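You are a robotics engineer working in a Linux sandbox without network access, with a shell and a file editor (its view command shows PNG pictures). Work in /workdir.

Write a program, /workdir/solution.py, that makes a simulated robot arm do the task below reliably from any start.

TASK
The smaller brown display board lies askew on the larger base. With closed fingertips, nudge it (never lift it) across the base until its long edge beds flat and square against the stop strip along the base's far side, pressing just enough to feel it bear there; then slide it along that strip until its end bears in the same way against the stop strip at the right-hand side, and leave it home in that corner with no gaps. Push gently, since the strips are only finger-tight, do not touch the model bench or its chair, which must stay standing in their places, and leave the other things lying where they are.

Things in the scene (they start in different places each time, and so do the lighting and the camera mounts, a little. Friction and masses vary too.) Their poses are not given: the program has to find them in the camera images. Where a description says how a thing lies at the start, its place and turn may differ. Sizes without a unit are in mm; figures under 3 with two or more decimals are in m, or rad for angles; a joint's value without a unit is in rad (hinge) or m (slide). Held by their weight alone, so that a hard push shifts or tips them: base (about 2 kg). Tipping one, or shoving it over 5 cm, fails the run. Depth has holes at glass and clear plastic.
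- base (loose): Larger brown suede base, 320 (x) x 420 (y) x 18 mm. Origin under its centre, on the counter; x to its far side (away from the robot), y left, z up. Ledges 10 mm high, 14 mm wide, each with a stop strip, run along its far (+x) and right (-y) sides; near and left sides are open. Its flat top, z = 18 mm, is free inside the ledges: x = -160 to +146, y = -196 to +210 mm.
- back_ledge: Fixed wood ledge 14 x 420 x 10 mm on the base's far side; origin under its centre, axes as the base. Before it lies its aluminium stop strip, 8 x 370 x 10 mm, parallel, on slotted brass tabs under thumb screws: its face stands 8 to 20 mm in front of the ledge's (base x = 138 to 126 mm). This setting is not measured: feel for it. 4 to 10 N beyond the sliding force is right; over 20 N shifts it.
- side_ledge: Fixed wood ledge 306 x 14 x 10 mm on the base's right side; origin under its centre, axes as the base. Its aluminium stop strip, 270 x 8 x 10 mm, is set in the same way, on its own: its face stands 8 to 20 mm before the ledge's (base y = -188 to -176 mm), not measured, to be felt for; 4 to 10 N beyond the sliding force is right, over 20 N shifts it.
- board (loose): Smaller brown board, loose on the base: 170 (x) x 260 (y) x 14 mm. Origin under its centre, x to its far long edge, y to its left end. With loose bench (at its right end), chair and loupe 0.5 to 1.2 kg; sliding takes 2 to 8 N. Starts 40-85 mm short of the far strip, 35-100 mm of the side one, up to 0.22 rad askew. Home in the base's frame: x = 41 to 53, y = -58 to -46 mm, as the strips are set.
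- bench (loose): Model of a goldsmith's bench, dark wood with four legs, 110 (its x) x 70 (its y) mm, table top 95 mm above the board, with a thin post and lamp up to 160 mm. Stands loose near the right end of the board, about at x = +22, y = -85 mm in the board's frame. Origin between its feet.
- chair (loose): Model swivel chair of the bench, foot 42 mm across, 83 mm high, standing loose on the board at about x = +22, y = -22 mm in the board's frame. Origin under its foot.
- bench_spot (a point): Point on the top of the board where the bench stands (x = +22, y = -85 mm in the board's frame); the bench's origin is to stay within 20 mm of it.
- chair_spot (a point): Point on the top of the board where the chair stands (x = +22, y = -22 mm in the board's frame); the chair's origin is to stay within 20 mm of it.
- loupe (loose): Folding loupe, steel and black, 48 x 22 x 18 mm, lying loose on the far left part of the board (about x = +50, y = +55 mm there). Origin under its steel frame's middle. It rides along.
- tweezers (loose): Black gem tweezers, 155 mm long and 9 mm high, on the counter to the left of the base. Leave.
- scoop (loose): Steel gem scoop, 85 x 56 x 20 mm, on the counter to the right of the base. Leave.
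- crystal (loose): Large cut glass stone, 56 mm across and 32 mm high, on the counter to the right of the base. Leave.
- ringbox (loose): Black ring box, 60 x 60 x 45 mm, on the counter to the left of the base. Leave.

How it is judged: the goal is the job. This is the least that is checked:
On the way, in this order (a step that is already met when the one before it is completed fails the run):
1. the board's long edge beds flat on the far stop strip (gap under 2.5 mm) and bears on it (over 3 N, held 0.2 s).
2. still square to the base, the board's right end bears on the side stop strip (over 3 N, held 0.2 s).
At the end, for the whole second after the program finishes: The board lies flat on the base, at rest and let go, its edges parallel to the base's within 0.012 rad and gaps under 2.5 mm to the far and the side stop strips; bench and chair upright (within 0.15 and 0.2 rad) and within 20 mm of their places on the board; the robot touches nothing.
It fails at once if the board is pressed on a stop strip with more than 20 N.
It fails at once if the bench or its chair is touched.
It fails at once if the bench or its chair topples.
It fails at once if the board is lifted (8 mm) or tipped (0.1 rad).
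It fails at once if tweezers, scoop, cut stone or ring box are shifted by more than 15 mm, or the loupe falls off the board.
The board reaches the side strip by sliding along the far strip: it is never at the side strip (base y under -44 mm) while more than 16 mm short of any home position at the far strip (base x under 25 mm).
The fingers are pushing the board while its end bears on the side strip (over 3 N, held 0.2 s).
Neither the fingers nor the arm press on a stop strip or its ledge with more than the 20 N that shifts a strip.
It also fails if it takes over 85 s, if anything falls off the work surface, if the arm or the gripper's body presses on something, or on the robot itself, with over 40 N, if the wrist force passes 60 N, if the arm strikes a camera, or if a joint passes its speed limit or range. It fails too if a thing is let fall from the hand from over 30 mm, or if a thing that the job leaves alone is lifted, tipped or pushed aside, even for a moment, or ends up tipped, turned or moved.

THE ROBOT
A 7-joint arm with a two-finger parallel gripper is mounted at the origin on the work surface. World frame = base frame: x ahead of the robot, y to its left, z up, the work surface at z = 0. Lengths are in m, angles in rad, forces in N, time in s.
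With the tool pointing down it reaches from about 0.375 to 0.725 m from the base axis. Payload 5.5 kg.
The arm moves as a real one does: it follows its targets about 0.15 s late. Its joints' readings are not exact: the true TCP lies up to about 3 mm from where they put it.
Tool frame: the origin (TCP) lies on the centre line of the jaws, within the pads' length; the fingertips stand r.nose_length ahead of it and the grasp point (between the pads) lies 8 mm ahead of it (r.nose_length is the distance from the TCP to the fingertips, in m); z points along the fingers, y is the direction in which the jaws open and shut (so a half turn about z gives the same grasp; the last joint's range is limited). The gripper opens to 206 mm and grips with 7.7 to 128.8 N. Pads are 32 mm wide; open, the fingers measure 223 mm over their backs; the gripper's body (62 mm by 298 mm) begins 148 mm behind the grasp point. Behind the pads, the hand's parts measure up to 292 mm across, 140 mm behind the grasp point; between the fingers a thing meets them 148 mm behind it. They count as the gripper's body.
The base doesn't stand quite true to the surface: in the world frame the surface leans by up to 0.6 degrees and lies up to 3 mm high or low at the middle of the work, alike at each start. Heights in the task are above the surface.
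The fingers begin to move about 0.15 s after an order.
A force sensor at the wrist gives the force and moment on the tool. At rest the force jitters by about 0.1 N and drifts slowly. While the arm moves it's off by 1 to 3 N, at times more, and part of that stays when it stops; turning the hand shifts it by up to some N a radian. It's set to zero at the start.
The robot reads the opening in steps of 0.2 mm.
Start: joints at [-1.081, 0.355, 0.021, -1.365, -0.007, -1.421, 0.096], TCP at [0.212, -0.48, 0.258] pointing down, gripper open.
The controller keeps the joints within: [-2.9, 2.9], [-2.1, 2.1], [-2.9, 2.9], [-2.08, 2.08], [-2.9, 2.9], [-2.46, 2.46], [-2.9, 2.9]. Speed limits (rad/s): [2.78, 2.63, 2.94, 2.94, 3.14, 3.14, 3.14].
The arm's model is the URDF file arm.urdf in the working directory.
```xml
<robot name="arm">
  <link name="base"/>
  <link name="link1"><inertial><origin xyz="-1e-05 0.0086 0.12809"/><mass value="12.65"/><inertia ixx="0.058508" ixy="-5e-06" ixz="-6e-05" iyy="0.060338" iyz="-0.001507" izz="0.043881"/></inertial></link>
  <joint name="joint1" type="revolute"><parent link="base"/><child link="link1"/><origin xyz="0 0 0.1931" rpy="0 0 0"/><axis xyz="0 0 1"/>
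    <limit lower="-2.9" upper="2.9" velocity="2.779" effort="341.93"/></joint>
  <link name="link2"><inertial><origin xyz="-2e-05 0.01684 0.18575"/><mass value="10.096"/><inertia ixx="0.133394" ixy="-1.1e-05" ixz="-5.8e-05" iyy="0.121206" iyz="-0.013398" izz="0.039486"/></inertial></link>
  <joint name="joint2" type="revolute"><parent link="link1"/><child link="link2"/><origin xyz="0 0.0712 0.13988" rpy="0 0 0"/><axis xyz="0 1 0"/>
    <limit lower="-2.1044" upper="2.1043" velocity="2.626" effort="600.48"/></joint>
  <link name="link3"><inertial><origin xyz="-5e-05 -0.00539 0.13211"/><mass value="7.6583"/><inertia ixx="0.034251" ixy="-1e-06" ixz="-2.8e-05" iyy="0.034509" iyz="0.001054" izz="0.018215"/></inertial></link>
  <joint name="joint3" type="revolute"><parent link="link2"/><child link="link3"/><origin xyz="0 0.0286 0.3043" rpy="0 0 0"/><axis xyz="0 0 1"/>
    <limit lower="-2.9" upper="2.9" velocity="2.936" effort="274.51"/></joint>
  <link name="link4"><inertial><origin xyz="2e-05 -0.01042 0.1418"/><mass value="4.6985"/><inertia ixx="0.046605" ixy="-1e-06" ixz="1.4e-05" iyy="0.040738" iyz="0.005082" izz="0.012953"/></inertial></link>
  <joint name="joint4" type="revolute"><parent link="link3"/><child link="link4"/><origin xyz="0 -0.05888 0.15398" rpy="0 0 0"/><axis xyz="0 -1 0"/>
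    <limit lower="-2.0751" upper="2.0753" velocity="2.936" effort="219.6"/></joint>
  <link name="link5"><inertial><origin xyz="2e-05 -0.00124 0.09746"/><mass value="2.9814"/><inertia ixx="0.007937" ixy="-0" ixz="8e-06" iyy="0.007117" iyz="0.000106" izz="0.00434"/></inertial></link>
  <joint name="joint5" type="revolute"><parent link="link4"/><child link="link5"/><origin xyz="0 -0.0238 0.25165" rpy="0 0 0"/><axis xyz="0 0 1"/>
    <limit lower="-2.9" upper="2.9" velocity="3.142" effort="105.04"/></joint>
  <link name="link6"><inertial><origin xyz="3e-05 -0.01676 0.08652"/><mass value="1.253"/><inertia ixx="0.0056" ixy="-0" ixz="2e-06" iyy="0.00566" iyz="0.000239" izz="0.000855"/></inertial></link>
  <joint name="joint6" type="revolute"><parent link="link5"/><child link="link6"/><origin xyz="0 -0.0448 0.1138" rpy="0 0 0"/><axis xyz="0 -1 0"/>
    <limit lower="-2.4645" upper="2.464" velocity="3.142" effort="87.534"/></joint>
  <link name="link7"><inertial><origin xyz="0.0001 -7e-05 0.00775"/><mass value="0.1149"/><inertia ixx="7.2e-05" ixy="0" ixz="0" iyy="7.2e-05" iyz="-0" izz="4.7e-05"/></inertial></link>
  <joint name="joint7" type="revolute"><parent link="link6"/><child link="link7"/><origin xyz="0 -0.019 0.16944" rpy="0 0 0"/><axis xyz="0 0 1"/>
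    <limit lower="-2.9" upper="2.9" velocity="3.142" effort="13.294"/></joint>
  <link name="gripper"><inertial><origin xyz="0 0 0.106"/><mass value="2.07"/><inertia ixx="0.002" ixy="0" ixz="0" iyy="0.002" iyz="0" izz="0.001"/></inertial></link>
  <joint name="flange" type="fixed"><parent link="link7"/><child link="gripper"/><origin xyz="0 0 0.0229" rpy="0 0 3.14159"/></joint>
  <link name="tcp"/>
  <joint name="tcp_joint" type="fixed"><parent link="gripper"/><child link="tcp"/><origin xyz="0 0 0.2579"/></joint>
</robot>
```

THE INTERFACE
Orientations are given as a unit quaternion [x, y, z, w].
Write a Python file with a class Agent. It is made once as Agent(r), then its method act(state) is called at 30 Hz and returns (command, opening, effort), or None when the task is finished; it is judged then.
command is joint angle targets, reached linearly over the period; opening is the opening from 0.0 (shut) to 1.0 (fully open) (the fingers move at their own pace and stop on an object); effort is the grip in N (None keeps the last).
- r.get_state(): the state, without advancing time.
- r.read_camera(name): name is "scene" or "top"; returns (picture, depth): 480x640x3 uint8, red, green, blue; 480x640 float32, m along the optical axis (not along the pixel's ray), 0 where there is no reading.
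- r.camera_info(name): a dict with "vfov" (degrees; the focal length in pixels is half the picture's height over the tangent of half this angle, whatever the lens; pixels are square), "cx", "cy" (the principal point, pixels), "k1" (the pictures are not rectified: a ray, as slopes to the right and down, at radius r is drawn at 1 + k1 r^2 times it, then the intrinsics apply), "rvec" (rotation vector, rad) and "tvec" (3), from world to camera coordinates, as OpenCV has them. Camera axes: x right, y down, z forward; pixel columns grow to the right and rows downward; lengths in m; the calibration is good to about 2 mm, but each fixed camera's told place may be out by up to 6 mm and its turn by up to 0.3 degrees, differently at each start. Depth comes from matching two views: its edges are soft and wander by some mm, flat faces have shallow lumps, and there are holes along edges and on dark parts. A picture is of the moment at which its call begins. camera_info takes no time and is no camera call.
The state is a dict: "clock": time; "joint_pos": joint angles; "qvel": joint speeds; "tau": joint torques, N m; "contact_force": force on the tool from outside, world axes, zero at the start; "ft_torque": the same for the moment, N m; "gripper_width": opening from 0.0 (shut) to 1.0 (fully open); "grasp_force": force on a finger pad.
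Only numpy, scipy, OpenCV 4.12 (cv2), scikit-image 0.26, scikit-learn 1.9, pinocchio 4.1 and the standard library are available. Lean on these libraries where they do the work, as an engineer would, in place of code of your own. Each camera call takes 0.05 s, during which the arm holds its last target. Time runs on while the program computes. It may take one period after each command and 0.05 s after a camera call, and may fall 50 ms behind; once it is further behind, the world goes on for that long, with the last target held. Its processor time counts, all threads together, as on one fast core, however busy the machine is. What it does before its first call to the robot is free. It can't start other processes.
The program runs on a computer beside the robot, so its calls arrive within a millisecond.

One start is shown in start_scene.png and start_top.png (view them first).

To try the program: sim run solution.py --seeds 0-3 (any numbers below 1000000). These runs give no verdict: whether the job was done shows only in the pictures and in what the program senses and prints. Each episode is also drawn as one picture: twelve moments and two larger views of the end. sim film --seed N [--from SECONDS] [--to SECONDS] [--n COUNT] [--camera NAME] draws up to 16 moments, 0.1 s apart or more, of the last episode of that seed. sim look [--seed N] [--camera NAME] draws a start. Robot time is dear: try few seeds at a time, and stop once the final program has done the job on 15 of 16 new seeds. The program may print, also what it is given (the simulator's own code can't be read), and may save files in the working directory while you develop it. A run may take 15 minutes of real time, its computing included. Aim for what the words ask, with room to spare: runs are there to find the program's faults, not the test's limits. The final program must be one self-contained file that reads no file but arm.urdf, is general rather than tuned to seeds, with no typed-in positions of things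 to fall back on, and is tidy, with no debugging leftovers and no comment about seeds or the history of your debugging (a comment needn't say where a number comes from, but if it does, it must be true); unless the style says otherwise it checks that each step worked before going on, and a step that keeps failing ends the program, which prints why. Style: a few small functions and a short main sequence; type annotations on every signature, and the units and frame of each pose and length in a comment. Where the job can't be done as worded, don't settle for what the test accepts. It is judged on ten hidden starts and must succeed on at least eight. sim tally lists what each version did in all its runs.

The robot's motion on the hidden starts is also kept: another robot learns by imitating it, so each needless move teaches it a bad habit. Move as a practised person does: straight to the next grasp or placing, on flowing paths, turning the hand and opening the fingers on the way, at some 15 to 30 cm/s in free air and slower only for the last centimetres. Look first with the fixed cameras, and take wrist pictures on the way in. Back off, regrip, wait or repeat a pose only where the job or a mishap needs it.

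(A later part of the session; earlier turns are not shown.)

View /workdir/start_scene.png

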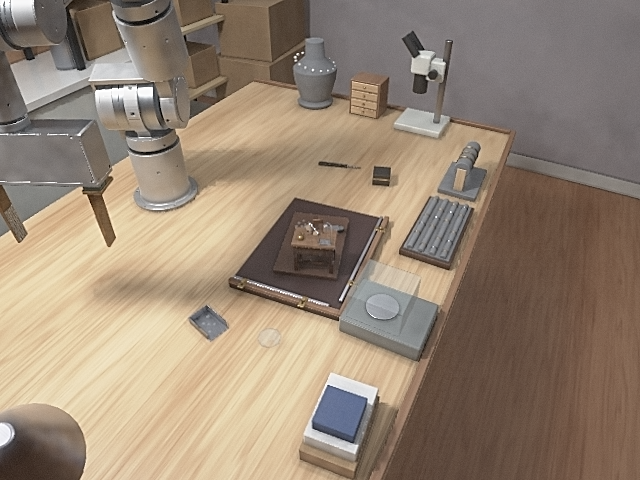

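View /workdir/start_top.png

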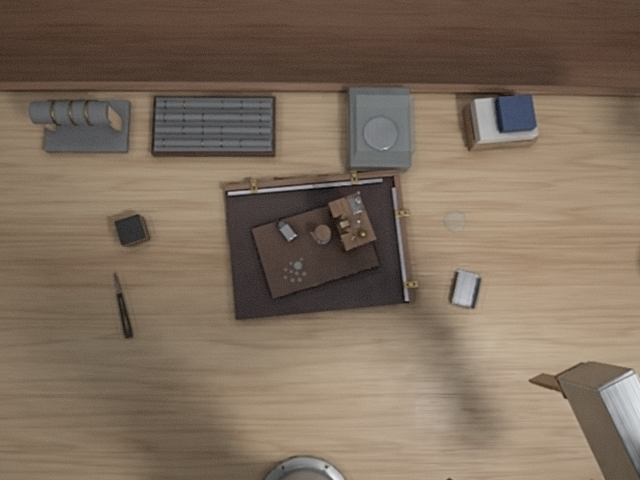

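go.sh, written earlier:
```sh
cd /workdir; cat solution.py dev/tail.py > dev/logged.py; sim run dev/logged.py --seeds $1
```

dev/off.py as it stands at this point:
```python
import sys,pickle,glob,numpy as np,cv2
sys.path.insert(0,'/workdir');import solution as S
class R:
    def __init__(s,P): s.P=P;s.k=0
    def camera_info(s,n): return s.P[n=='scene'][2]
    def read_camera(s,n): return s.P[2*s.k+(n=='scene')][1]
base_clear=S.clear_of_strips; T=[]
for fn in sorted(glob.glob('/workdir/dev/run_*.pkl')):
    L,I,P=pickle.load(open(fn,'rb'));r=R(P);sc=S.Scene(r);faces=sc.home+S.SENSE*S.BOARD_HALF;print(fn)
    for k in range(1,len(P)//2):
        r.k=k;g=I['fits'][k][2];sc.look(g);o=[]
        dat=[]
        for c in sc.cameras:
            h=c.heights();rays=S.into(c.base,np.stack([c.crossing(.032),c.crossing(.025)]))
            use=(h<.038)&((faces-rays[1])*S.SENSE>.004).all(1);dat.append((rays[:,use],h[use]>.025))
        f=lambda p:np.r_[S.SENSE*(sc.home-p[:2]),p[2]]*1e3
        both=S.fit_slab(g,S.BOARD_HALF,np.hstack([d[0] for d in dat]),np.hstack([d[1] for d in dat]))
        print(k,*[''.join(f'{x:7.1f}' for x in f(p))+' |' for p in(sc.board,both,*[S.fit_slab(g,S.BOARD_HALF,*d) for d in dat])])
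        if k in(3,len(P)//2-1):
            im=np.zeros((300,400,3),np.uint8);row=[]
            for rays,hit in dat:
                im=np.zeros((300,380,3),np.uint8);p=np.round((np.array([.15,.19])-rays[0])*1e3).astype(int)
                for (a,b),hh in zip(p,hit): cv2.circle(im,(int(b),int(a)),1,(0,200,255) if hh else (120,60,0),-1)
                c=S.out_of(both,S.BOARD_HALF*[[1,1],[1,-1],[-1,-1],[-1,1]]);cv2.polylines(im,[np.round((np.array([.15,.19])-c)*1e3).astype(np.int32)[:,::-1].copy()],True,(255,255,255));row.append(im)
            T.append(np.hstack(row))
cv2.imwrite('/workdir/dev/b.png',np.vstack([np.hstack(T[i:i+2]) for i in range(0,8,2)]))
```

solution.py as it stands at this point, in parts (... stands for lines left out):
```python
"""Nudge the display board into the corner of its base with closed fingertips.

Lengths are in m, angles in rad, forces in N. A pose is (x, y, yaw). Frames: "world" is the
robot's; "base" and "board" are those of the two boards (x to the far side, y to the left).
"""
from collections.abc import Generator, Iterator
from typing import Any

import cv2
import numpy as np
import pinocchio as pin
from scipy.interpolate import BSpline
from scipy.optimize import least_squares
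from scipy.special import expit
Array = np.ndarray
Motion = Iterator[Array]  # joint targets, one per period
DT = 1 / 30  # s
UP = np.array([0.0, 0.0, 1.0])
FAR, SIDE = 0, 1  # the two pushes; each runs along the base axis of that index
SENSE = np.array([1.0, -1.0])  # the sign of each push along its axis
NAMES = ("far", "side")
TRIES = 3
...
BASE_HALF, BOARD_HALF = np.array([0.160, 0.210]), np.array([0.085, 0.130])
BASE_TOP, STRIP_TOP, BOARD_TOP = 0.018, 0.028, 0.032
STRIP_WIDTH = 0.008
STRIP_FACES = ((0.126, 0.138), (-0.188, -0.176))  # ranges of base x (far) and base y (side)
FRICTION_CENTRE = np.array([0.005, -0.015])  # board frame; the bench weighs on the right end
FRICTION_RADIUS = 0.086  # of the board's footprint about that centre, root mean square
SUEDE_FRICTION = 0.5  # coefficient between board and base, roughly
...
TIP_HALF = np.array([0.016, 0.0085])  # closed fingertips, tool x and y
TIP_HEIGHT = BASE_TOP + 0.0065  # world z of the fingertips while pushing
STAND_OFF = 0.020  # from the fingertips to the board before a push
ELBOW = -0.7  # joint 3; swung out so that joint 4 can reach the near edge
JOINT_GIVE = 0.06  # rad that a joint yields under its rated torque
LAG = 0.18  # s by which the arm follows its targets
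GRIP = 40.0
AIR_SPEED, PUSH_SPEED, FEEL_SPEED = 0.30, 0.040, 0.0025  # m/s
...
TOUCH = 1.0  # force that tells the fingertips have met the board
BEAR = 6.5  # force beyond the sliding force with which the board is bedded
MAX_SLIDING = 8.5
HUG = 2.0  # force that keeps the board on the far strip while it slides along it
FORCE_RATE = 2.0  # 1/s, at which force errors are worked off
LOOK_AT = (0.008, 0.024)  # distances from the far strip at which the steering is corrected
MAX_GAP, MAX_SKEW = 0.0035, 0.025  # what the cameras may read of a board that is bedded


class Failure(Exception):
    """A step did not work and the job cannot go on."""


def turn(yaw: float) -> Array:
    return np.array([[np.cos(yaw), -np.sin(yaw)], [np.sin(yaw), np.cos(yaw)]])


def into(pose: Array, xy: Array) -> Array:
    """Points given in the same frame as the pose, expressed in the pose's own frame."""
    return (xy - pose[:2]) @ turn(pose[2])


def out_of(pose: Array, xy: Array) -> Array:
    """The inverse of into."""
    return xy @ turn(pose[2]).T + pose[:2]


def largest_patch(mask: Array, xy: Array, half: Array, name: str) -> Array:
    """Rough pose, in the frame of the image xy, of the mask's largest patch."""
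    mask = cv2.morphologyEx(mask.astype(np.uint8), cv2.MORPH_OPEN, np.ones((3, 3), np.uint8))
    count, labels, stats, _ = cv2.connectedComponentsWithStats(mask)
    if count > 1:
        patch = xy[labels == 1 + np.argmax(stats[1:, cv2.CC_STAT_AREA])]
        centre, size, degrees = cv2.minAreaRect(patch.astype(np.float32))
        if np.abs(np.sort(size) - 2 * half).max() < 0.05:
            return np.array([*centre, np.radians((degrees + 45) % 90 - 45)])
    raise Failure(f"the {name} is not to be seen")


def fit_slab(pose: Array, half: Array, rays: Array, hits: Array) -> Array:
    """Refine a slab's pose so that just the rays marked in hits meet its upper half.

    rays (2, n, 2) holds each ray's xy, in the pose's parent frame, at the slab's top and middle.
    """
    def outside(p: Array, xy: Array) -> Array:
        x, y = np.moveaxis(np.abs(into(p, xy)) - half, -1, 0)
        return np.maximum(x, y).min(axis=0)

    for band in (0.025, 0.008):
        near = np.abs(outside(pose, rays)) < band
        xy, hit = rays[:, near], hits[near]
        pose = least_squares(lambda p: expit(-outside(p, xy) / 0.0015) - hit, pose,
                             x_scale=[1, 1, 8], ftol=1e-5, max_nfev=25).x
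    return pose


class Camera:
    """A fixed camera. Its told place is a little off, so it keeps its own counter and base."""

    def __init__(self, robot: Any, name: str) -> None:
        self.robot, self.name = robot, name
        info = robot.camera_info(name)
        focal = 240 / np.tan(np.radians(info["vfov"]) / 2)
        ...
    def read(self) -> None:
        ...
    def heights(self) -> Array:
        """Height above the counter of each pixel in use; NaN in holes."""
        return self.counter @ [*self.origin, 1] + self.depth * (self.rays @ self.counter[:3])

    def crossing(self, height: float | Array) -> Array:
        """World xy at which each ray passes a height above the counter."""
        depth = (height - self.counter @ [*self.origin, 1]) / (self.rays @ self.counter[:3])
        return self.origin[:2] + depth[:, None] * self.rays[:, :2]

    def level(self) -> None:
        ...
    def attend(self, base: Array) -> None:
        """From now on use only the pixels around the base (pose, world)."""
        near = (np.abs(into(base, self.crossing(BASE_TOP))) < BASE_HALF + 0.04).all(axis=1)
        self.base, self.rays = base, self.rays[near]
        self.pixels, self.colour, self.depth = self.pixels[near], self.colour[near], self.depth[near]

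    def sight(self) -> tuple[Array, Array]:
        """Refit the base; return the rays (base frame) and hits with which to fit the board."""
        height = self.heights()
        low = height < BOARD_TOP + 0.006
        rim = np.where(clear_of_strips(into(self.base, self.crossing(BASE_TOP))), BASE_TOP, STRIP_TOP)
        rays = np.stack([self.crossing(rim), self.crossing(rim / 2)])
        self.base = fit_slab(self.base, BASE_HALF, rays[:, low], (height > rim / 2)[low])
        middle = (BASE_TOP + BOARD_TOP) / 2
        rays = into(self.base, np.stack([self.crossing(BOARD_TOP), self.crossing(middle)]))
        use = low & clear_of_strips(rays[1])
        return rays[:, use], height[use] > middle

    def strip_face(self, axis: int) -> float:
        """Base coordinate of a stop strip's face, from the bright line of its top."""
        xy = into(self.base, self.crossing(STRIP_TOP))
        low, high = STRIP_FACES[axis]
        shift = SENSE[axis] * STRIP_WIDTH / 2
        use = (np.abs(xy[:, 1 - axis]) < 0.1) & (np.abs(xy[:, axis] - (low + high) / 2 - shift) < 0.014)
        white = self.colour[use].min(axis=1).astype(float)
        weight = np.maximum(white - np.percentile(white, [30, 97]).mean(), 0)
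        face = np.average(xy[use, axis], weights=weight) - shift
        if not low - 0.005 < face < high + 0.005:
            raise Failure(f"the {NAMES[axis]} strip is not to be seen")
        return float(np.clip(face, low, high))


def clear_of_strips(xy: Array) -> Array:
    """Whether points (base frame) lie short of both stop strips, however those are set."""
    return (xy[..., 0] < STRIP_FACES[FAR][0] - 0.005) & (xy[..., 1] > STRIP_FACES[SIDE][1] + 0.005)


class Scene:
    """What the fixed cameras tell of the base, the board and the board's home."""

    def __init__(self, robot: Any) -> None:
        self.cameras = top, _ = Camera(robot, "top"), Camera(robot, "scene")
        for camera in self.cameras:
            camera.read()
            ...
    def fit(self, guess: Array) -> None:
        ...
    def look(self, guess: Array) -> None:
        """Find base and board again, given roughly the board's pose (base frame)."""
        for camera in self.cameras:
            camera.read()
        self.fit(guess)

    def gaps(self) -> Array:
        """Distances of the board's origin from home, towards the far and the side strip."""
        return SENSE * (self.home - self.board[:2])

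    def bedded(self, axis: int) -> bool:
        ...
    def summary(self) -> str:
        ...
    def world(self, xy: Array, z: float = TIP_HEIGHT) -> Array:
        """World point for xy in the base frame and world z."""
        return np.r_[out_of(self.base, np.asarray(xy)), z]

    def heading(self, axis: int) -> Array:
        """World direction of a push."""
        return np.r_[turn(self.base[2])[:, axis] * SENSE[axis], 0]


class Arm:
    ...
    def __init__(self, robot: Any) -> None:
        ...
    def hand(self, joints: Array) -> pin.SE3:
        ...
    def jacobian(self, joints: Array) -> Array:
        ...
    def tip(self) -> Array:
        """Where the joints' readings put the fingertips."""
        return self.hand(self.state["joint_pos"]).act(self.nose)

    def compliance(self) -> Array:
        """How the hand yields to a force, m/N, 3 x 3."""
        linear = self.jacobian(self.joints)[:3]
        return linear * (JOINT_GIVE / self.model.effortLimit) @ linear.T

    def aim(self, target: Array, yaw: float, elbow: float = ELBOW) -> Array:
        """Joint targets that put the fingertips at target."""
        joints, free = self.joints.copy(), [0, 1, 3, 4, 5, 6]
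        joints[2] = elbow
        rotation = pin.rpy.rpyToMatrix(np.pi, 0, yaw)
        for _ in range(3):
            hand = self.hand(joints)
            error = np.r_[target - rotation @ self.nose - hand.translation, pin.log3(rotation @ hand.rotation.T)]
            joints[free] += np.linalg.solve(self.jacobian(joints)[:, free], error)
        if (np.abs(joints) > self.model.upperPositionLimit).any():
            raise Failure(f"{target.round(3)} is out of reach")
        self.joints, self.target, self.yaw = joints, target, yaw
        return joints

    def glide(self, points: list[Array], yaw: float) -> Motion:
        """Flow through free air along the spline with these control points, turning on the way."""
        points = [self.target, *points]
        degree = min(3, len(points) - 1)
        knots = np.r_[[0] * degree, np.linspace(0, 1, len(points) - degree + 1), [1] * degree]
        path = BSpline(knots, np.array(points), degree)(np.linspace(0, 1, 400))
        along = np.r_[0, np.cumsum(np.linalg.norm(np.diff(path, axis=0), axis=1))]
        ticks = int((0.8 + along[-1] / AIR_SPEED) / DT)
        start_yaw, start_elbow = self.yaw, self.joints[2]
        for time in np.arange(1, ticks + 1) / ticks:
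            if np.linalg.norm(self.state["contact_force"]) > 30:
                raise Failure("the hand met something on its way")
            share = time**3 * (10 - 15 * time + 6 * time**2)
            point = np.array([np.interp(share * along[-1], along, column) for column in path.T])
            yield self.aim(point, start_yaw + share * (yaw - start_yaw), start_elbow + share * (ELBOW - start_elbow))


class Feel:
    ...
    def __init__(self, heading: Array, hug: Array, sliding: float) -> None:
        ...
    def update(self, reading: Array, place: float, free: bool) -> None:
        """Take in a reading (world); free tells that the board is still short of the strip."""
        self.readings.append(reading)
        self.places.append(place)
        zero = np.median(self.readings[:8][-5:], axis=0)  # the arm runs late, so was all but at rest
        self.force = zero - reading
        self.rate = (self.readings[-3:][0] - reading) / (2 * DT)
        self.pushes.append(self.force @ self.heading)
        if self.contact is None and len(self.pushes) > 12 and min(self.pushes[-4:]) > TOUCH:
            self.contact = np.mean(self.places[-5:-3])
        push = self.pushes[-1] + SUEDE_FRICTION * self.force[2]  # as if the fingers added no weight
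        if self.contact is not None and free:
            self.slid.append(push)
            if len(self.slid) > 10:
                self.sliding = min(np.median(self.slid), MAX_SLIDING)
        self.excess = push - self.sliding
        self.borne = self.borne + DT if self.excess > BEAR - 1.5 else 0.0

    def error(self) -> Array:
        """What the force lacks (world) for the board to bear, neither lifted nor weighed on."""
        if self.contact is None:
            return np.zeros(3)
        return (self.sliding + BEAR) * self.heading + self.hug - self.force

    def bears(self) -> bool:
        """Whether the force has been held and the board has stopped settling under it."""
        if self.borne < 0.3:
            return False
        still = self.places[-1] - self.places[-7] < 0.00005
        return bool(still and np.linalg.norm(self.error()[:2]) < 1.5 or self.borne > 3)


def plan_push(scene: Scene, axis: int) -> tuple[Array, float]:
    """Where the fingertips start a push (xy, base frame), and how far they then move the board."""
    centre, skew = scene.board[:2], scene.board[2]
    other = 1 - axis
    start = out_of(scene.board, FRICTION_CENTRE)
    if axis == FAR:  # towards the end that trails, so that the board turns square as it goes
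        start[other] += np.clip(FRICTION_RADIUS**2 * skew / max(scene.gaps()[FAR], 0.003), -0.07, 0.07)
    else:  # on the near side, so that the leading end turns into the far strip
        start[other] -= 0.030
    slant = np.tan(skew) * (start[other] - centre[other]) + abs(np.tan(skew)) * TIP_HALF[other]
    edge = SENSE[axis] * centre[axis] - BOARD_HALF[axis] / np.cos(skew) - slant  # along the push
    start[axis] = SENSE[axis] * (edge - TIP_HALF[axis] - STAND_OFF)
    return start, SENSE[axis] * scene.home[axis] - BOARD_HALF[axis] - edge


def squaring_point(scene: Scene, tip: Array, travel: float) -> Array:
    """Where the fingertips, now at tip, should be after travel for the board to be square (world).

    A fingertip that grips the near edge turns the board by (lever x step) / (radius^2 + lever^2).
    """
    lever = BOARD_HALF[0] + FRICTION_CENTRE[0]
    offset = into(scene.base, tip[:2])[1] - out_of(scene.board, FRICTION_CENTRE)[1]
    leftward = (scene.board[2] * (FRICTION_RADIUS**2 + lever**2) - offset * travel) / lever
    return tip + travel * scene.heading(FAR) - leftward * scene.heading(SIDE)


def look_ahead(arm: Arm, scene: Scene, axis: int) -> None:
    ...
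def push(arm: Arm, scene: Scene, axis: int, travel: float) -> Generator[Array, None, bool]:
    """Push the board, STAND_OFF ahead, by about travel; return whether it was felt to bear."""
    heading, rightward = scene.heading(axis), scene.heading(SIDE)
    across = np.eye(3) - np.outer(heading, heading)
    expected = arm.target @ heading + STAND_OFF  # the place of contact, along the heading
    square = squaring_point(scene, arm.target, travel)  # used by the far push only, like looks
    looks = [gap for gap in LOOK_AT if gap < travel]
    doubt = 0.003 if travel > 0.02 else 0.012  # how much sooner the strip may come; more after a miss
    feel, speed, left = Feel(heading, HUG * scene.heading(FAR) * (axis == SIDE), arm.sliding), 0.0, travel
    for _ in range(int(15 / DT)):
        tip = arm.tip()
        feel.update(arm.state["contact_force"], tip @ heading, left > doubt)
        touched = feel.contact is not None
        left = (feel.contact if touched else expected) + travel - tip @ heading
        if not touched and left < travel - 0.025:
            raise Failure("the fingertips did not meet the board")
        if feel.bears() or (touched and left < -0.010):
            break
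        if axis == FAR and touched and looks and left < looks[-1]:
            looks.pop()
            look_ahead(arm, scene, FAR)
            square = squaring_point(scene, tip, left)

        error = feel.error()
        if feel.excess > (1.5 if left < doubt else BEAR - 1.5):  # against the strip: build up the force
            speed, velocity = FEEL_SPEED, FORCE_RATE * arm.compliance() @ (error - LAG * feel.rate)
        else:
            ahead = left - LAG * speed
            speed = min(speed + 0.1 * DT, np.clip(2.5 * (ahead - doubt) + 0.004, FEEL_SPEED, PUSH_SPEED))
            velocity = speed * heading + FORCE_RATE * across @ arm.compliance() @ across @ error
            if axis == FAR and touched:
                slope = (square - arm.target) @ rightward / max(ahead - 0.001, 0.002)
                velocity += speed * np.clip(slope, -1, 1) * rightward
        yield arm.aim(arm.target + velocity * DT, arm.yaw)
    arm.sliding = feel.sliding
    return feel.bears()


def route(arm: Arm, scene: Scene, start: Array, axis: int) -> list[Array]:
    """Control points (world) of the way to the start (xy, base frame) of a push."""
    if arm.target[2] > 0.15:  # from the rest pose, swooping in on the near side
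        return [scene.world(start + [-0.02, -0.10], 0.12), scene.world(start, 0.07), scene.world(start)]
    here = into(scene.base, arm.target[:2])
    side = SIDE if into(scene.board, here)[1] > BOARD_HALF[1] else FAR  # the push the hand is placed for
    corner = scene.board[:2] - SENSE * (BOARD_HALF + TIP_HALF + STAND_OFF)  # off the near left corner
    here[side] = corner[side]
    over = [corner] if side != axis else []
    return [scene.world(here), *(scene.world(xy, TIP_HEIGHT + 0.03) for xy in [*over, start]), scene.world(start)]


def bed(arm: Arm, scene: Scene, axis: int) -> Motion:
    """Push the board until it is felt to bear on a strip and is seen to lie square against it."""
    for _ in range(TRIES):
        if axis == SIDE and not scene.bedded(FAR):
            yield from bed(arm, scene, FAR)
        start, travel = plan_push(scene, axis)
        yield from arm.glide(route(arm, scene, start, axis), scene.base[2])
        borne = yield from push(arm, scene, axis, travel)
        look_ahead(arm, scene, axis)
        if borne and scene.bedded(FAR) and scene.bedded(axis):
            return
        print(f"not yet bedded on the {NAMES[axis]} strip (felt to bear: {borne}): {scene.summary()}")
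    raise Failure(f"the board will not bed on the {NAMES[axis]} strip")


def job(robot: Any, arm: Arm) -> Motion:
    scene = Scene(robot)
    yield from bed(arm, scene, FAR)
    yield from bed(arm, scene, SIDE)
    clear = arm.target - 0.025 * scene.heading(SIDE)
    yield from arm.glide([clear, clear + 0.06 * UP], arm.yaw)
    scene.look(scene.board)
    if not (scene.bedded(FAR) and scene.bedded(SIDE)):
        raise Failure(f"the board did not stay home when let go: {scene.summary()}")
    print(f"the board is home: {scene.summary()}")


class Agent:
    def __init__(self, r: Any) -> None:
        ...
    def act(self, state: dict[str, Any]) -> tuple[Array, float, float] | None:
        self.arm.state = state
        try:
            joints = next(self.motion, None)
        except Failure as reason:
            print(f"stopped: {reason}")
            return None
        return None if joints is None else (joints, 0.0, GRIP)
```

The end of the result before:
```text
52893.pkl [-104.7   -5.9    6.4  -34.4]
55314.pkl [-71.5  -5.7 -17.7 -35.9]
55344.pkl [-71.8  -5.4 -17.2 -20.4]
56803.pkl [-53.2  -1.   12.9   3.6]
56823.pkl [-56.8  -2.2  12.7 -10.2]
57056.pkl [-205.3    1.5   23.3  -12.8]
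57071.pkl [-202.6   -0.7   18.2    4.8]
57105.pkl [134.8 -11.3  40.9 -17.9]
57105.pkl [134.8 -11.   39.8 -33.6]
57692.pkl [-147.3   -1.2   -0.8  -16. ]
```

```bash
cd /workdir; cat > solution.py <<'E'
"""Nudge the display board into the corner of its base with closed fingertips.

Lengths are in m, angles in rad, forces in N. A pose is (x, y, yaw). Frames: "world" is the
robot's; "base" and "board" are those of the two boards (x to the far side, y to the left).
"""
from collections.abc import Generator, Iterator
from typing import Any

import cv2
import numpy as np
import pinocchio as pin
from scipy.interpolate import BSpline
from scipy.optimize import least_squares
from scipy.special import expit

Array = np.ndarray
Motion = Iterator[Array]  # joint targets, one per period

DT = 1 / 30  # s
IMAGE = (480, 640)
UP = np.array([0.0, 0.0, 1.0])
FAR, SIDE = 0, 1  # the two pushes; each runs along the base axis of that index
SENSE = np.array([1.0, -1.0])  # the sign of each push along its axis
NAMES = ("far", "side")
TRIES = 3

# The things: half sizes in their own frames, heights above the counter.
BASE_HALF, BOARD_HALF = np.array([0.160, 0.210]), np.array([0.085, 0.130])
BASE_TOP, STRIP_TOP, BOARD_TOP = 0.018, 0.028, 0.032
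STRIP_WIDTH = 0.008
STRIP_SETTINGS = np.array([[0.126, 0.138], [-0.188, -0.176]])  # ranges of the faces, base x and y
FRICTION_CENTRE = np.array([0.005, -0.008])  # board frame; the bench weighs on the right end
FRICTION_RADIUS = 0.086  # of the board's footprint about that centre
SUEDE_FRICTION = 0.5  # coefficient between board and base, roughly

# The arm.
TIP_HALF = np.array([0.016, 0.0085])  # closed fingertips, tool x and y
TIP_HEIGHT = BASE_TOP + 0.0065  # world z of the fingertips while pushing
STAND_OFF = 0.020  # from the fingertips to the board before a push
ELBOW = -0.7  # joint 3; swung out so that joint 4 lets the hand reach the near edge
JOINT_GIVE = 0.06  # rad that a joint yields under its rated torque, roughly
LAG = 0.18  # s by which the arm follows its targets
GRIP = 40.0
AIR_SPEED, PUSH_SPEED, FEEL_SPEED = 0.30, 0.040, 0.0025  # m/s

# Pushing.
TOUCH = 1.0  # force that tells the fingertips have met the board
BEAR, BORNE = 6.5, 4.8  # force beyond the sliding force: aimed at, and enough
MAX_SLIDING = 8.5
HUG = 2.0  # force that keeps the board on the far strip while it slides along it
FORCE_RATE = 2.2  # 1/s, at which force errors are worked off
LOOK_AT = (0.012, 0.028)  # distances from the far strip at which the steering is corrected
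MAX_GAP, MAX_SKEW = 0.006, 0.03  # what the cameras may read of a bedded board, half hidden by the arm


class Failure(Exception):
    """A step did not work and the job cannot go on."""


# ---------------------------------------------------------------- seeing

def turn(yaw: float) -> Array:
    return np.array([[np.cos(yaw), -np.sin(yaw)], [np.sin(yaw), np.cos(yaw)]])


def into(pose: Array, xy: Array) -> Array:
    """Points given in the same frame as the pose, expressed in the pose's own frame."""
    return (xy - pose[:2]) @ turn(pose[2])


def out_of(pose: Array, xy: Array) -> Array:
    """The inverse of into."""
    return xy @ turn(pose[2]).T + pose[:2]


def short_of(faces: Array, xy: Array) -> Array:
    """Whether points lie clear of the far and the side strip's faces (all in the base frame)."""
    return ((faces - xy) * SENSE > 0.004).all(axis=-1)


def largest_patch(mask: Array, xy: Array, half: Array, name: str) -> Array:
    """Rough pose of the mask's largest patch, in the frame of the pixels' points xy."""
    mask = cv2.morphologyEx(mask.reshape(IMAGE).astype(np.uint8), cv2.MORPH_OPEN, np.ones((3, 3)))
    count, labels, stats, _ = cv2.connectedComponentsWithStats(mask)
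    if count > 1:
        patch = xy[labels.ravel() == 1 + np.argmax(stats[1:, cv2.CC_STAT_AREA])]
        centre, size, degrees = cv2.minAreaRect(patch.astype(np.float32))
        if np.abs(np.sort(size) - 2 * half).max() < 0.05:
            return np.array([*centre, np.radians((degrees + 45) % 90 - 45)])
    raise Failure(f"the {name} is not to be seen")


def fit_slab(pose: Array, half: Array, rays: Array, hits: Array) -> Array:
    """Refine a slab's pose so that just the rays marked in hits meet its upper half.

    rays (2, n, 2) holds each ray's xy, in the pose's parent frame, at the slab's top and middle.
    """
    def outside(trial: Array, xy: Array) -> Array:
        x, y = np.moveaxis(np.abs(into(trial, xy)) - half, -1, 0)
        return np.maximum(x, y).min(axis=0)

    def misfit(trial: Array, xy: Array, hit: Array) -> Array:
        return expit(-outside(trial, xy) / 0.0015) - hit

    for band in (0.025, 0.008):
        near = np.abs(outside(pose, rays)) < band
        pose = least_squares(misfit, pose, args=(rays[:, near], hits[near]),
                             x_scale=[1, 1, 8], ftol=1e-5, max_nfev=25).x
    return pose


class Camera:
    """A fixed camera. Its told place is a little off, so it keeps its own counter and base."""

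    def __init__(self, robot: Any, name: str) -> None:
        self.robot, self.name = robot, name
        info = robot.camera_info(name)
        focal = IMAGE[0] / 2 / np.tan(np.radians(info["vfov"]) / 2)
        matrix = np.array([[focal, 0, info["cx"]], [0, focal, info["cy"]], [0, 0, 1]])
        grid = np.dstack(np.indices(IMAGE, float)[::-1]).reshape(-1, 1, 2)
        slopes = cv2.undistortPoints(grid, matrix, np.array([info["k1"], 0, 0, 0]))[:, 0]
        rotation = cv2.Rodrigues(info["rvec"])[0]
        self.origin = -rotation.T @ info["tvec"]  # world
        self.rays = np.c_[slopes, np.ones(len(slopes))] @ rotation  # world, per m of depth
        self.pixels = np.arange(len(slopes))  # flat indices of the pixels in use
        self.read()
        self.counter = self.fit_counter()  # height above the counter = counter . world (x, y, z, 1)
        self.base = np.zeros(3)  # pose, world

    def read(self) -> None:
        picture, depth = self.robot.read_camera(self.name)
        self.colour, self.depth = picture.reshape(-1, 3), np.where(depth > 0, depth, np.nan).ravel()

    def fit_counter(self) -> Array:
        """The counter's plane (world), from the low points ahead of the robot and within its reach."""
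        points = self.origin + self.depth[::11, None] * self.rays[::11]
        reach = np.hypot(points[:, 0], points[:, 1])
        points = points[(points[:, 0] > 0.25) & (reach < 0.85) & (np.abs(points[:, 2]) < 0.03)]
        terms, z = np.c_[points[:, :2], np.ones(len(points))], points[:, 2]
        plane = np.array([0, 0, np.median(z)])
        for band in (0.012, 0.008, 0.005, 0.004):
            near = np.abs(terms @ plane - z) < band
            plane = np.linalg.lstsq(terms[near], z[near], rcond=None)[0]
        return np.array([-plane[0], -plane[1], 1, -plane[2]])

    def heights(self) -> Array:
        """Height above the counter of each pixel in use; NaN in holes."""
        return self.counter @ [*self.origin, 1] + self.depth[self.pixels] * (self.rays @ self.counter[:3])

    def crossing(self, height: float | Array) -> Array:
        """World xy at which each ray passes a height above the counter."""
        depth = (height - self.counter @ [*self.origin, 1]) / (self.rays @ self.counter[:3])
        return self.origin[:2] + depth[:, None] * self.rays[:, :2]

    def attend(self, base: Array) -> None:
        """From now on use only the pixels around the base (pose, world)."""
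        near = (np.abs(into(base, self.crossing(BASE_TOP))) < BASE_HALF + 0.04).all(axis=1)
        self.base, self.rays, self.pixels = base, self.rays[near], self.pixels[near]

    def sight(self, faces: Array) -> tuple[Array, Array]:
        """Refit the base; return the rays (base frame) and hits with which to fit the board."""
        height = self.heights()
        tall = np.zeros(IMAGE, np.uint8)  # the arm, the bench and the like, whose edges blur
        tall.flat[self.pixels[height > BOARD_TOP + 0.012]] = 1
        low = (height < BOARD_TOP + 0.006) & (cv2.dilate(tall, np.ones((3, 3))).flat[self.pixels] == 0)
        rim = np.where(short_of(faces, into(self.base, self.crossing(BASE_TOP))), BASE_TOP, STRIP_TOP)
        rays = np.stack([self.crossing(rim), self.crossing(rim / 2)])
        self.base = fit_slab(self.base, BASE_HALF, rays[:, low], (height > rim / 2)[low])
        middle = (BASE_TOP + BOARD_TOP) / 2
        rays = into(self.base, np.stack([self.crossing(BOARD_TOP), self.crossing(middle)]))
        use = low & short_of(faces, rays[1])
        return rays[:, use], height[use] > middle

    def strip_face(self, axis: int) -> float:
        """Base coordinate of a stop strip's face, from the bright line of its top."""
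        xy = into(self.base, self.crossing(STRIP_TOP))
        face = xy[:, axis] - SENSE[axis] * STRIP_WIDTH / 2  # were each pixel on the strip's middle
        low, high = STRIP_SETTINGS[axis]
        use = (np.abs(xy[:, 1 - axis]) < 0.1) & (np.abs(face - (low + high) / 2) < 0.014)
        white = self.colour[self.pixels[use]].min(axis=1).astype(float)
        found = np.average(face[use], weights=np.maximum(white - np.percentile(white, [30, 97]).mean(), 0))
        if not low - 0.005 < found < high + 0.005:
            raise Failure(f"the {NAMES[axis]} strip is not to be seen")
        return float(np.clip(found, low, high))


class Scene:
    """What the fixed cameras tell of the base, the board and the board's home."""

    def __init__(self, robot: Any) -> None:
        self.cameras = top, _ = Camera(robot, "top"), Camera(robot, "scene")
        self.faces = np.array([STRIP_SETTINGS[FAR, 0], STRIP_SETTINGS[SIDE, 1]])  # base; innermost till seen
        height, xy = top.heights(), top.crossing(BASE_TOP)
        base = largest_patch(np.abs(height - BASE_TOP) < 0.006, xy, BASE_HALF, "base")  # world
        xy = into(base, xy)
        free = (np.abs(xy) < BASE_HALF).all(axis=1) & short_of(self.faces, xy)
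        board = largest_patch(free & (np.abs(height - BOARD_TOP) < 0.006), xy, BOARD_HALF, "board")  # base
        for camera in self.cameras:
            camera.attend(base)
        self.fit(board)
        self.faces = np.array([top.strip_face(FAR), top.strip_face(SIDE)])
        self.home = self.faces - SENSE * BOARD_HALF  # the board's origin when home, base frame

    def fit(self, guess: Array) -> None:
        rays, hits = zip(*(camera.sight(self.faces) for camera in self.cameras))
        self.base = np.mean([camera.base for camera in self.cameras], axis=0)  # pose, world
        self.board = fit_slab(guess, BOARD_HALF, np.hstack(rays), np.hstack(hits))  # pose, base

    def look(self, guess: Array) -> None:
        """Find base and board again, given roughly the board's pose (base frame)."""
        for camera in self.cameras:
            camera.read()
        self.fit(guess)

    def gaps(self) -> Array:
        """Distances of the board's origin from home, towards the far and the side strip."""
        return SENSE * (self.home - self.board[:2])

    def bedded(self, axis: int) -> bool:
        """Whether the board is seen square on the far strip and, for SIDE, on the side strip too."""
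        return bool(self.gaps()[:axis + 1].max() < MAX_GAP and abs(self.board[2]) < MAX_SKEW)

    def summary(self) -> str:
        far, side = 1000 * self.gaps()
        return f"seen gaps {far:.1f} mm (far) and {side:.1f} mm (side), skew {self.board[2]:.3f} rad"

    def world(self, xy: Array, z: float = TIP_HEIGHT) -> Array:
        """World point for xy in the base frame and world z."""
        return np.r_[out_of(self.base, xy), z]

    def heading(self, axis: int) -> Array:
        """World direction of a push."""
        return np.r_[turn(self.base[2])[:, axis] * SENSE[axis], 0]


# ---------------------------------------------------------------- moving and feeling

class Arm:
    """Moves the fingertips, pointing down. Points, yaws and forces are in the world frame."""

    def __init__(self, robot: Any) -> None:
        self.model = pin.buildModelFromUrdf("arm.urdf")
        self.data, self.tcp = self.model.createData(), self.model.getFrameId("tcp")
        self.nose = np.array([0, 0, robot.nose_length])  # tool frame
        self.state = robot.get_state()
        self.joints = np.array(self.state["joint_pos"])  # as commanded, like target and yaw
        hand = self.hand(self.joints)
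        self.target, self.yaw = hand.act(self.nose), pin.rpy.matrixToRpy(hand.rotation)[2]
        self.sliding = MAX_SLIDING  # the force it takes to slide the board, as last felt

    def hand(self, joints: Array) -> pin.SE3:
        pin.framesForwardKinematics(self.model, self.data, joints)
        return self.data.oMf[self.tcp].copy()

    def jacobian(self, joints: Array) -> Array:
        return pin.computeFrameJacobian(self.model, self.data, joints, self.tcp, pin.LOCAL_WORLD_ALIGNED)

    def tip(self) -> Array:
        """Where the joints' readings put the fingertips."""
        return self.hand(self.state["joint_pos"]).act(self.nose)

    def compliance(self) -> Array:
        """How the hand yields to a force, m/N, 3 x 3."""
        linear = self.jacobian(self.joints)[:3]
        return linear * (JOINT_GIVE / self.model.effortLimit) @ linear.T

    def aim(self, target: Array, yaw: float, elbow: float = ELBOW) -> Array:
        """Joint targets that put the fingertips at target."""
        joints, free = self.joints.copy(), [0, 1, 3, 4, 5, 6]
        joints[2] = elbow
        rotation = pin.rpy.rpyToMatrix(np.pi, 0, yaw)
        for _ in range(3):
            hand = self.hand(joints)
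            shift = target - rotation @ self.nose - hand.translation
            error = np.r_[shift, pin.log3(rotation @ hand.rotation.T)]
            joints[free] += np.linalg.solve(self.jacobian(joints)[:, free], error)
        if (np.abs(joints) > self.model.upperPositionLimit).any():
            raise Failure(f"{target.round(3)} is out of reach")
        self.joints, self.target, self.yaw = joints, target, yaw
        return joints

    def glide(self, points: list[Array], yaw: float) -> Motion:
        """Flow through free air along the spline with these control points, turning on the way."""
        points = [self.target, *points]
        degree = min(3, len(points) - 1)
        knots = np.r_[[0] * degree, np.linspace(0, 1, len(points) - degree + 1), [1] * degree]
        path = BSpline(knots, np.array(points), degree)(np.linspace(0, 1, 400))
        along = np.r_[0, np.cumsum(np.linalg.norm(np.diff(path, axis=0), axis=1))]
        ticks = int((0.8 + along[-1] / AIR_SPEED) / DT)
        start, end = np.array([self.yaw, self.joints[2]]), np.array([yaw, ELBOW])
        for time in np.arange(1, ticks + 1) / ticks:
            if np.linalg.norm(self.state["contact_force"]) > 30:
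                raise Failure("the hand met something on its way")
            share = time**3 * (10 - 15 * time + 6 * time**2)
            point = np.array([np.interp(share * along[-1], along, column) for column in path.T])
            yield self.aim(point, *(start + share * (end - start)))


class Feel:
    """What the wrist sensor tells of one push. Places are measured along its heading (world)."""

    def __init__(self, heading: Array, hug: float, sliding: float) -> None:
        self.heading, self.leftward = heading, np.cross(UP, heading)
        self.hug, self.sliding = hug, sliding  # hug is the force wanted leftward of the heading
        self.contact: float | None = None  # the place at which the fingertips met the board
        self.force = self.rate = np.zeros(3)  # on the board, world; N and N/s
        self.excess = 0.0  # force beyond the sliding force
        self.held = 0.0  # s for which that has been enough
        self.readings, self.places, self.pushes, self.slid = [], [], [], []

    def update(self, reading: Array, place: float, free: bool) -> None:
        """Take in a reading (world); free tells that the board is still short of the strip."""
        self.readings.append(reading)
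        self.places.append(place)
        zero = np.median(self.readings[:8][-5:], axis=0)  # the arm runs late, so was all but at rest
        self.force = zero - reading
        self.rate = (self.readings[-3:][0] - reading) / (2 * DT)
        self.pushes.append(self.force @ self.heading)
        if self.contact is None and len(self.pushes) > 12 and min(self.pushes[-4:]) > TOUCH:
            self.contact = np.mean(self.places[-5:-3])
        unloaded = self.pushes[-1] + SUEDE_FRICTION * self.force[2]  # as if the fingers added no weight
        if self.contact is not None and free:
            self.slid.append(unloaded)
            if len(self.slid) > 10:
                self.sliding = min(np.median(self.slid), MAX_SLIDING)
        self.excess = unloaded - self.sliding
        self.held = self.held + DT if self.excess > BORNE else 0.0

    def error(self) -> Array:
        """What the force lacks (world) for the board to bear, neither lifted nor weighed on."""
        if self.contact is None:
            return np.zeros(3)
        ahead = BEAR - max(self.excess, self.pushes[-1] - self.sliding - 2)
        aside = self.hug - self.force @ self.leftward
        return ahead * self.heading + aside * self.leftward - self.force[2] * UP

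    def bears(self) -> bool:
        """Whether the force has been held and the board has stopped settling under it."""
        if self.held < 0.3:
            return False
        still = self.places[-1] - self.places[-7] < 0.00005
        return bool((still and abs(self.error() @ self.leftward) < 2.5) or self.held > 3)


# ---------------------------------------------------------------- the job

def plan_push(scene: Scene, axis: int) -> tuple[Array, float]:
    """Where the fingertips start a push (xy, base frame), and how far they then move the board."""
    centre, skew = scene.board[:2], scene.board[2]
    other = 1 - axis
    start = out_of(scene.board, FRICTION_CENTRE)
    if axis == FAR:  # towards the end that trails, so that the board turns square as it goes
        offset = FRICTION_RADIUS**2 * skew / max(scene.gaps()[FAR], 0.003)
        start[other] += np.clip(offset, -0.07, 0.07) - touching_corner(skew)
    else:  # on the near side, so that the leading end turns into the far strip
        start[other] -= 0.025
    slant = np.tan(skew) * (start[other] - centre[other]) + abs(np.tan(skew)) * TIP_HALF[other]
    edge = SENSE[axis] * centre[axis] - BOARD_HALF[axis] / np.cos(skew) - slant  # along the push
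    start[axis] = SENSE[axis] * (edge - TIP_HALF[axis] - STAND_OFF)
    return start, SENSE[axis] * scene.home[axis] - BOARD_HALF[axis] - edge


def touching_corner(skew: float) -> float:
    """How far left of the fingertips' middle (base y) they meet a near edge that lies askew."""
    return TIP_HALF[1] * np.clip(skew / 0.04, -1, 1)


def squaring_point(scene: Scene, tip: Array, travel: float) -> Array:
    """Where the fingertips, now at tip, should be after travel for the board to be square (world).

    A fingertip that grips the near edge turns the board by (lever x step) / (radius^2 + lever^2).
    """
    skew, lever = scene.board[2], BOARD_HALF[0] + FRICTION_CENTRE[0]
    offset = into(scene.base, tip[:2])[1] + touching_corner(skew) - out_of(scene.board, FRICTION_CENTRE)[1]
    leftward = (skew * (FRICTION_RADIUS**2 + lever**2) - offset * travel) / lever
    return tip + travel * scene.heading(FAR) - leftward * scene.heading(SIDE)


def route(arm: Arm, scene: Scene, start: Array, axis: int) -> list[Array]:
    """Control points (world) of the way to the start (xy, base frame) of a push."""
    if arm.target[2] > 0.15:  # from the rest pose, swooping in on the near side
        return [scene.world(start - [0.02, 0.10], 0.12), scene.world(start, 0.07), scene.world(start)]
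    here = into(scene.base, arm.target[:2])
    last = SIDE if into(scene.board, here)[1] > BOARD_HALF[1] else FAR  # the push just made
    corner = scene.board[:2] - SENSE * (BOARD_HALF + TIP_HALF + STAND_OFF)  # off the near left corner
    here[last] = corner[last]
    hop = [corner, start] if last != axis else []
    return [scene.world(here), *(scene.world(xy, TIP_HEIGHT + 0.03) for xy in hop), scene.world(start)]


def look_ahead(arm: Arm, scene: Scene, axis: int) -> None:
    """Find the board, which lies against the fingertips and has turned towards square."""
    guess = scene.board * [1, 1, 0.4]
    guess[axis] = into(scene.base, arm.tip()[:2])[axis] + SENSE[axis] * (TIP_HALF + BOARD_HALF)[axis]
    scene.look(guess)


def push(arm: Arm, scene: Scene, axis: int, travel: float) -> Generator[Array, None, bool]:
    """Push the board, STAND_OFF ahead, by about travel; return whether it was felt to bear there."""
    heading = scene.heading(axis)
    feel = Feel(heading, HUG if axis == SIDE else 0.0, arm.sliding)
    across = np.eye(3) - np.outer(heading, heading)
    expected = arm.target @ heading + STAND_OFF  # the place of contact, along the heading
    doubt = 0.004 if travel > 0.02 else 0.012  # how much sooner the strip may come; more on a second try
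    looks = [gap for gap in LOOK_AT if gap < travel and axis == FAR]
    square = squaring_point(scene, arm.target, travel)  # steers the far push
    speed, left = 0.0, travel  # m/s; what is left of the travel
    for _ in range(int(15 / DT)):
        tip = arm.tip()
        feel.update(arm.state["contact_force"], tip @ heading, left > doubt)
        touched = feel.contact is not None
        left = (feel.contact if touched else expected) + travel - tip @ heading
        if not touched and tip @ heading > expected + 0.025:
            raise Failure("the fingertips did not meet the board")
        if feel.bears() or (touched and left < -0.010):
            break
        if touched and looks and left < looks[-1]:
            looks.pop()
            look_ahead(arm, scene, FAR)
            square = squaring_point(scene, tip, left)

        error, gain = feel.error(), FORCE_RATE * arm.compliance()
        if feel.excess > (1.5 if left < doubt else BORNE):  # against the strip: build up the force
            speed, velocity = FEEL_SPEED, gain @ (error - LAG * feel.rate)
        else:
            ahead = left - LAG * speed  # what is left for the target
            speed = min(speed + 0.1 * DT, np.clip(2.5 * (ahead - doubt) + 0.007, FEEL_SPEED, PUSH_SPEED))
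            if axis == FAR:
                slope = touched * (square - arm.target) @ feel.leftward / max(ahead - 0.001, 0.002)
            else:
                slope = 0.025 * error @ feel.leftward
            velocity = speed * (heading + np.clip(slope, -1, 1) * feel.leftward) + across @ gain @ across @ error
        yield arm.aim(arm.target + velocity * DT, arm.yaw)
    arm.sliding = feel.sliding
    return feel.bears() and left < doubt


def bed(arm: Arm, scene: Scene, axis: int) -> Motion:
    """Push the board until it is felt to bear on a strip and is seen to lie square against it."""
    for _ in range(TRIES):
        if axis == SIDE and not scene.bedded(FAR):
            yield from bed(arm, scene, FAR)
        start, travel = plan_push(scene, axis)
        yield from arm.glide(route(arm, scene, start, axis), scene.base[2])
        borne = yield from push(arm, scene, axis, travel)
        look_ahead(arm, scene, axis)
        if borne and scene.bedded(axis):
            return
        print(f"not yet bedded on the {NAMES[axis]} strip (felt to bear: {borne}): {scene.summary()}")
    yield from let_go(arm, scene, axis)
    raise Failure(f"the board will not bed on the {NAMES[axis]} strip")


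def let_go(arm: Arm, scene: Scene, axis: int) -> Motion:
    """Draw the fingertips back from a push and up."""
    clear = arm.target - 0.025 * scene.heading(axis)  # world
    yield from arm.glide([clear, clear + 0.06 * UP], arm.yaw)


def job(robot: Any, arm: Arm) -> Motion:
    scene = Scene(robot)
    yield from bed(arm, scene, FAR)
    yield from bed(arm, scene, SIDE)
    yield from let_go(arm, scene, SIDE)
    scene.look(scene.board)
    if not scene.bedded(SIDE):
        raise Failure(f"the board did not stay home when let go: {scene.summary()}")
    print(f"the board is home: {scene.summary()}")


class Agent:
    def __init__(self, r: Any) -> None:
        self.arm = Arm(r)
        self.motion = job(r, self.arm)

    def act(self, state: dict[str, Any]) -> tuple[Array, float, float] | None:
        self.arm.state = state
        try:
            joints = next(self.motion, None)
        except Failure as reason:
            print(f"stopped: {reason}")
            return None
        return None if joints is None else (joints, 0.0, GRIP)
E
cat > dev/off2.py <<'E'
exec(open('/workdir/dev/off.py').read().split('base_clear')[0])
for fn in sorted(glob.glob('/workdir/dev/run_*.pkl')):
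    L,I,P=pickle.load(open(fn,'rb'));r=R(P);sc=S.Scene(r);print(fn,sc.summary())
    for k in range(1,len(P)//2): r.k=k;sc.look(I['fits'][k][2]);print('  ',sc.summary())
E
OMP_NUM_THREADS=1 python3 dev/off2.py && mv dev/run_* dev/old/ && sh dev/go.sh 5-7 | grep -v drawn; python3 dev/ins.py
```

```text
/workdir/dev/run_55344.pkl seen gaps 45.9 mm (far) and 76.6 mm (side), skew -0.072 rad
   seen gaps 21.3 mm (far) and 78.2 mm (side), skew -0.017 rad
   seen gaps 7.1 mm (far) and 80.9 mm (side), skew -0.000 rad
   seen gaps -0.3 mm (far) and 82.3 mm (side), skew 0.000 rad
   seen gaps -3.0 mm (far) and -0.7 mm (side), skew -0.005 rad
   seen gaps -2.1 mm (far) and -1.9 mm (side), skew -0.002 rad
/workdir/dev/run_56803.pkl seen gaps 55.1 mm (far) and 56.6 mm (side), skew -0.054 rad
   seen gaps 22.4 mm (far) and 59.4 mm (side), skew 0.016 rad
   seen gaps 7.7 mm (far) and 61.6 mm (side), skew 0.008 rad
   seen gaps -0.6 mm (far) and 64.0 mm (side), skew 0.006 rad
   seen gaps 0.0 mm (far) and 2.4 mm (side), skew -0.002 rad
   seen gaps 0.2 mm (far) and 1.9 mm (side), skew -0.001 rad
/workdir/dev/run_57071.pkl seen gaps 76.5 mm (far) and 61.2 mm (side), skew -0.205 rad
   seen gaps 22.6 mm (far) and 69.3 mm (side), skew 0.019 rad
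   seen gaps 9.5 mm (far) and 75.0 mm (side), skew 0.041 rad
   seen gaps 1.2 mm (far) and 80.6 mm (side), skew -0.000 rad
   seen gaps 0.9 mm (far) and 0.0 mm (side), skew -0.009 rad
   seen gaps 1.0 mm (far) and -0.1 mm (side), skew -0.014 rad
/workdir/dev/run_57105.pkl seen gaps 75.8 mm (far) and 92.2 mm (side), skew 0.134 rad
   seen gaps 22.2 mm (far) and 92.6 mm (side), skew 0.041 rad
   seen gaps 6.6 mm (far) and 90.6 mm (side), skew 0.013 rad
   seen gaps 2.9 mm (far) and 90.5 mm (side), skew -0.001 rad
   seen gaps 1.7 mm (far) and 89.5 mm (side), skew -0.006 rad
   seen gaps 1.5 mm (far) and 1.8 mm (side), skew -0.004 rad
   seen gaps 1.2 mm (far) and -0.2 mm (side), skew -0.010 rad
seed 5: ran (20.74 s, 0.19 s of it while the program computed)
  peaks (forces smoothed over 0.04 s; joint_speed as a share of its limit): {'wrist_N': 11.36, 'joint_speed': 0.54}
  printed:
      look base [570.8  82.  -73.4] board [ -32.9   10.7 -205. ] 
      look base [570.9  82.  -78.3] board [ 21.4  13.3 -40.6] seen gaps 22.6 mm (far) and 64.4 mm (side), skew -0.041 rad
      look base [570.8  82.2 -77.7] board [ 35.   17.5 -20.2] seen gaps 9.0 mm (far) and 68.5 mm (side), skew -0.020 rad
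      push 5.5s borne=True touch@24.4 travel pred 84.6 act-pred -0.6 slide 3.0 fend 8.3 fmax 8.5 prepeak 4.8 lat -0.0 fz end -0.2 [-2.9,2.1] z [24.3,26.2] noise 0.5
      look base [570.7  82.5 -78.1] board [43.9 18.8 -9.4] seen gaps 0.1 mm (far) and 69.9 mm (side), skew -0.009 rad
      push 5.3s borne=True touch@23.2 travel pred 70.2 act-pred 0.8 slide 4.1 fend 10.3 fmax 10.6 prepeak 7.1 lat 2.5 fz end 1.1 [-1.9,2.8] z [21.3,27.5] noise 0.6
      look base [570.5  81.9 -77.1] board [ 44.1 -50.9 -19.6] seen gaps -0.2 mm (far) and 0.2 mm (side), skew -0.020 rad
      look base [570.6  82.5 -77.8] board [ 44.  -51.  -10.3] seen gaps -0.0 mm (far) and 0.1 mm (side), skew -0.010 rad
    the board is home: seen gaps -0.0 mm (far) and 0.1 mm (side), skew -0.010 rad
      finished at 17.0
      /workdir/dev/run_57075.pkl
seed 6: ran (20.87 s, 0.12 s of it while the program computed)
  peaks (forces smoothed over 0.04 s; joint_speed as a share of its limit): {'wrist_N': 11.54, 'joint_speed': 0.5}
  printed:
      look base [553.5  23.2 -42.6] board [  0.1  24.2 -69.4] 
      look base [553.3  24.  -44.4] board [ 20.2  23.5 -42.5] seen gaps 25.7 mm (far) and 76.3 mm (side), skew -0.042 rad
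      look base [553.3  24.  -42.8] board [ 36.   24.5 -38. ] seen gaps 9.8 mm (far) and 77.4 mm (side), skew -0.038 rad
      push 5.9s borne=True touch@23.0 travel pred 47.3 act-pred 2.1 slide 5.3 fend 11.2 fmax 11.3 prepeak 9.9 lat -2.5 fz end -0.8 [-6.4,3.0] z [24.1,26.3] noise 0.8
      look base [553.6  24.1 -43.6] board [ 47.8  23.1 -16.1] seen gaps -1.9 mm (far) and 76.0 mm (side), skew -0.016 rad
      push 5.2s borne=True touch@22.2 travel pred 76.6 act-pred 1.3 slide 6.8 fend 11.1 fmax 11.2 prepeak 8.5 lat 1.3 fz end 1.4 [-2.1,2.8] z [21.8,27.4] noise 0.4
      look base [553.3  23.9 -40.3] board [ 48.7 -54.2  -5.2] seen gaps -2.8 mm (far) and -1.4 mm (side), skew -0.005 rad
      look base [553.4  23.8 -40.9] board [ 48.4 -55.2 -10.3] seen gaps -2.5 mm (far) and -2.4 mm (side), skew -0.010 rad
    the board is home: seen gaps -2.5 mm (far) and -2.4 mm (side), skew -0.010 rad
      finished at 17.1
      /workdir/dev/run_55348.pkl
seed 7: ran (20.75 s, 0.13 s of it while the program computed)
  peaks (forces smoothed over 0.04 s; joint_speed as a share of its limit): {'wrist_N': 11.44, 'joint_speed': 0.54}
  printed:
      look base [ 571.    69.2 -100.8] board [-23.7  38.3 134.2] 
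      look base [570.6  69.5 -98. ] board [25.6 38.1 56.4] seen gaps 26.1 mm (far) and 91.9 mm (side), skew 0.056 rad
      look base [ 571.    69.7 -100.6] board [40.7 38.  24.1] seen gaps 11.0 mm (far) and 91.8 mm (side), skew 0.024 rad
      push 5.5s borne=True touch@21.4 travel pred 77.0 act-pred 0.2 slide 3.3 fend 9.1 fmax 9.3 prepeak 6.4 lat -0.4 fz end -1.0 [-4.4,2.1] z [24.2,26.0] noise 0.6
      look base [571.   69.4 -97.4] board [48.7 37.3  1.3] seen gaps 2.9 mm (far) and 91.1 mm (side), skew 0.001 rad
      push 5.3s borne=True touch@24.4 travel pred 91.1 act-pred -0.4 slide 4.9 fend 10.5 fmax 10.8 prepeak 6.7 lat 2.1 fz end 1.1 [-1.8,2.0] z [21.3,27.7] noise 1.0
      look base [570.9  69.3 -99.4] board [ 50.2 -53.2   2.2] seen gaps 1.4 mm (far) and 0.6 mm (side), skew 0.002 rad
      look base [570.8  69.4 -98.6] board [ 50.9 -52.4  -4.7] seen gaps 0.8 mm (far) and 1.4 mm (side), skew -0.005 rad
    the board is home: seen gaps 0.8 mm (far) and 1.4 mm (side), skew -0.005 rad
      finished at 17.1
      /workdir/dev/run_57098.pkl
3 run
run_57075.pkl skew vs far strip +0.0015 (vs base fit -0.0006) gap far +0.9 side -0.2 hop clearance 11 shut at 1.3s minz 21.3
run_57098.pkl skew vs far strip -0.0008 (vs base fit +0.0001) gap far +1.4 side +0.3 hop clearance 11 shut at 1.4s minz 21.3
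run_55348.pkl skew vs far strip +0.0047 (vs base fit +0.0055) gap far -0.2 side -1.1 hop clearance 11 shut at 1.3s minz 21.8
```

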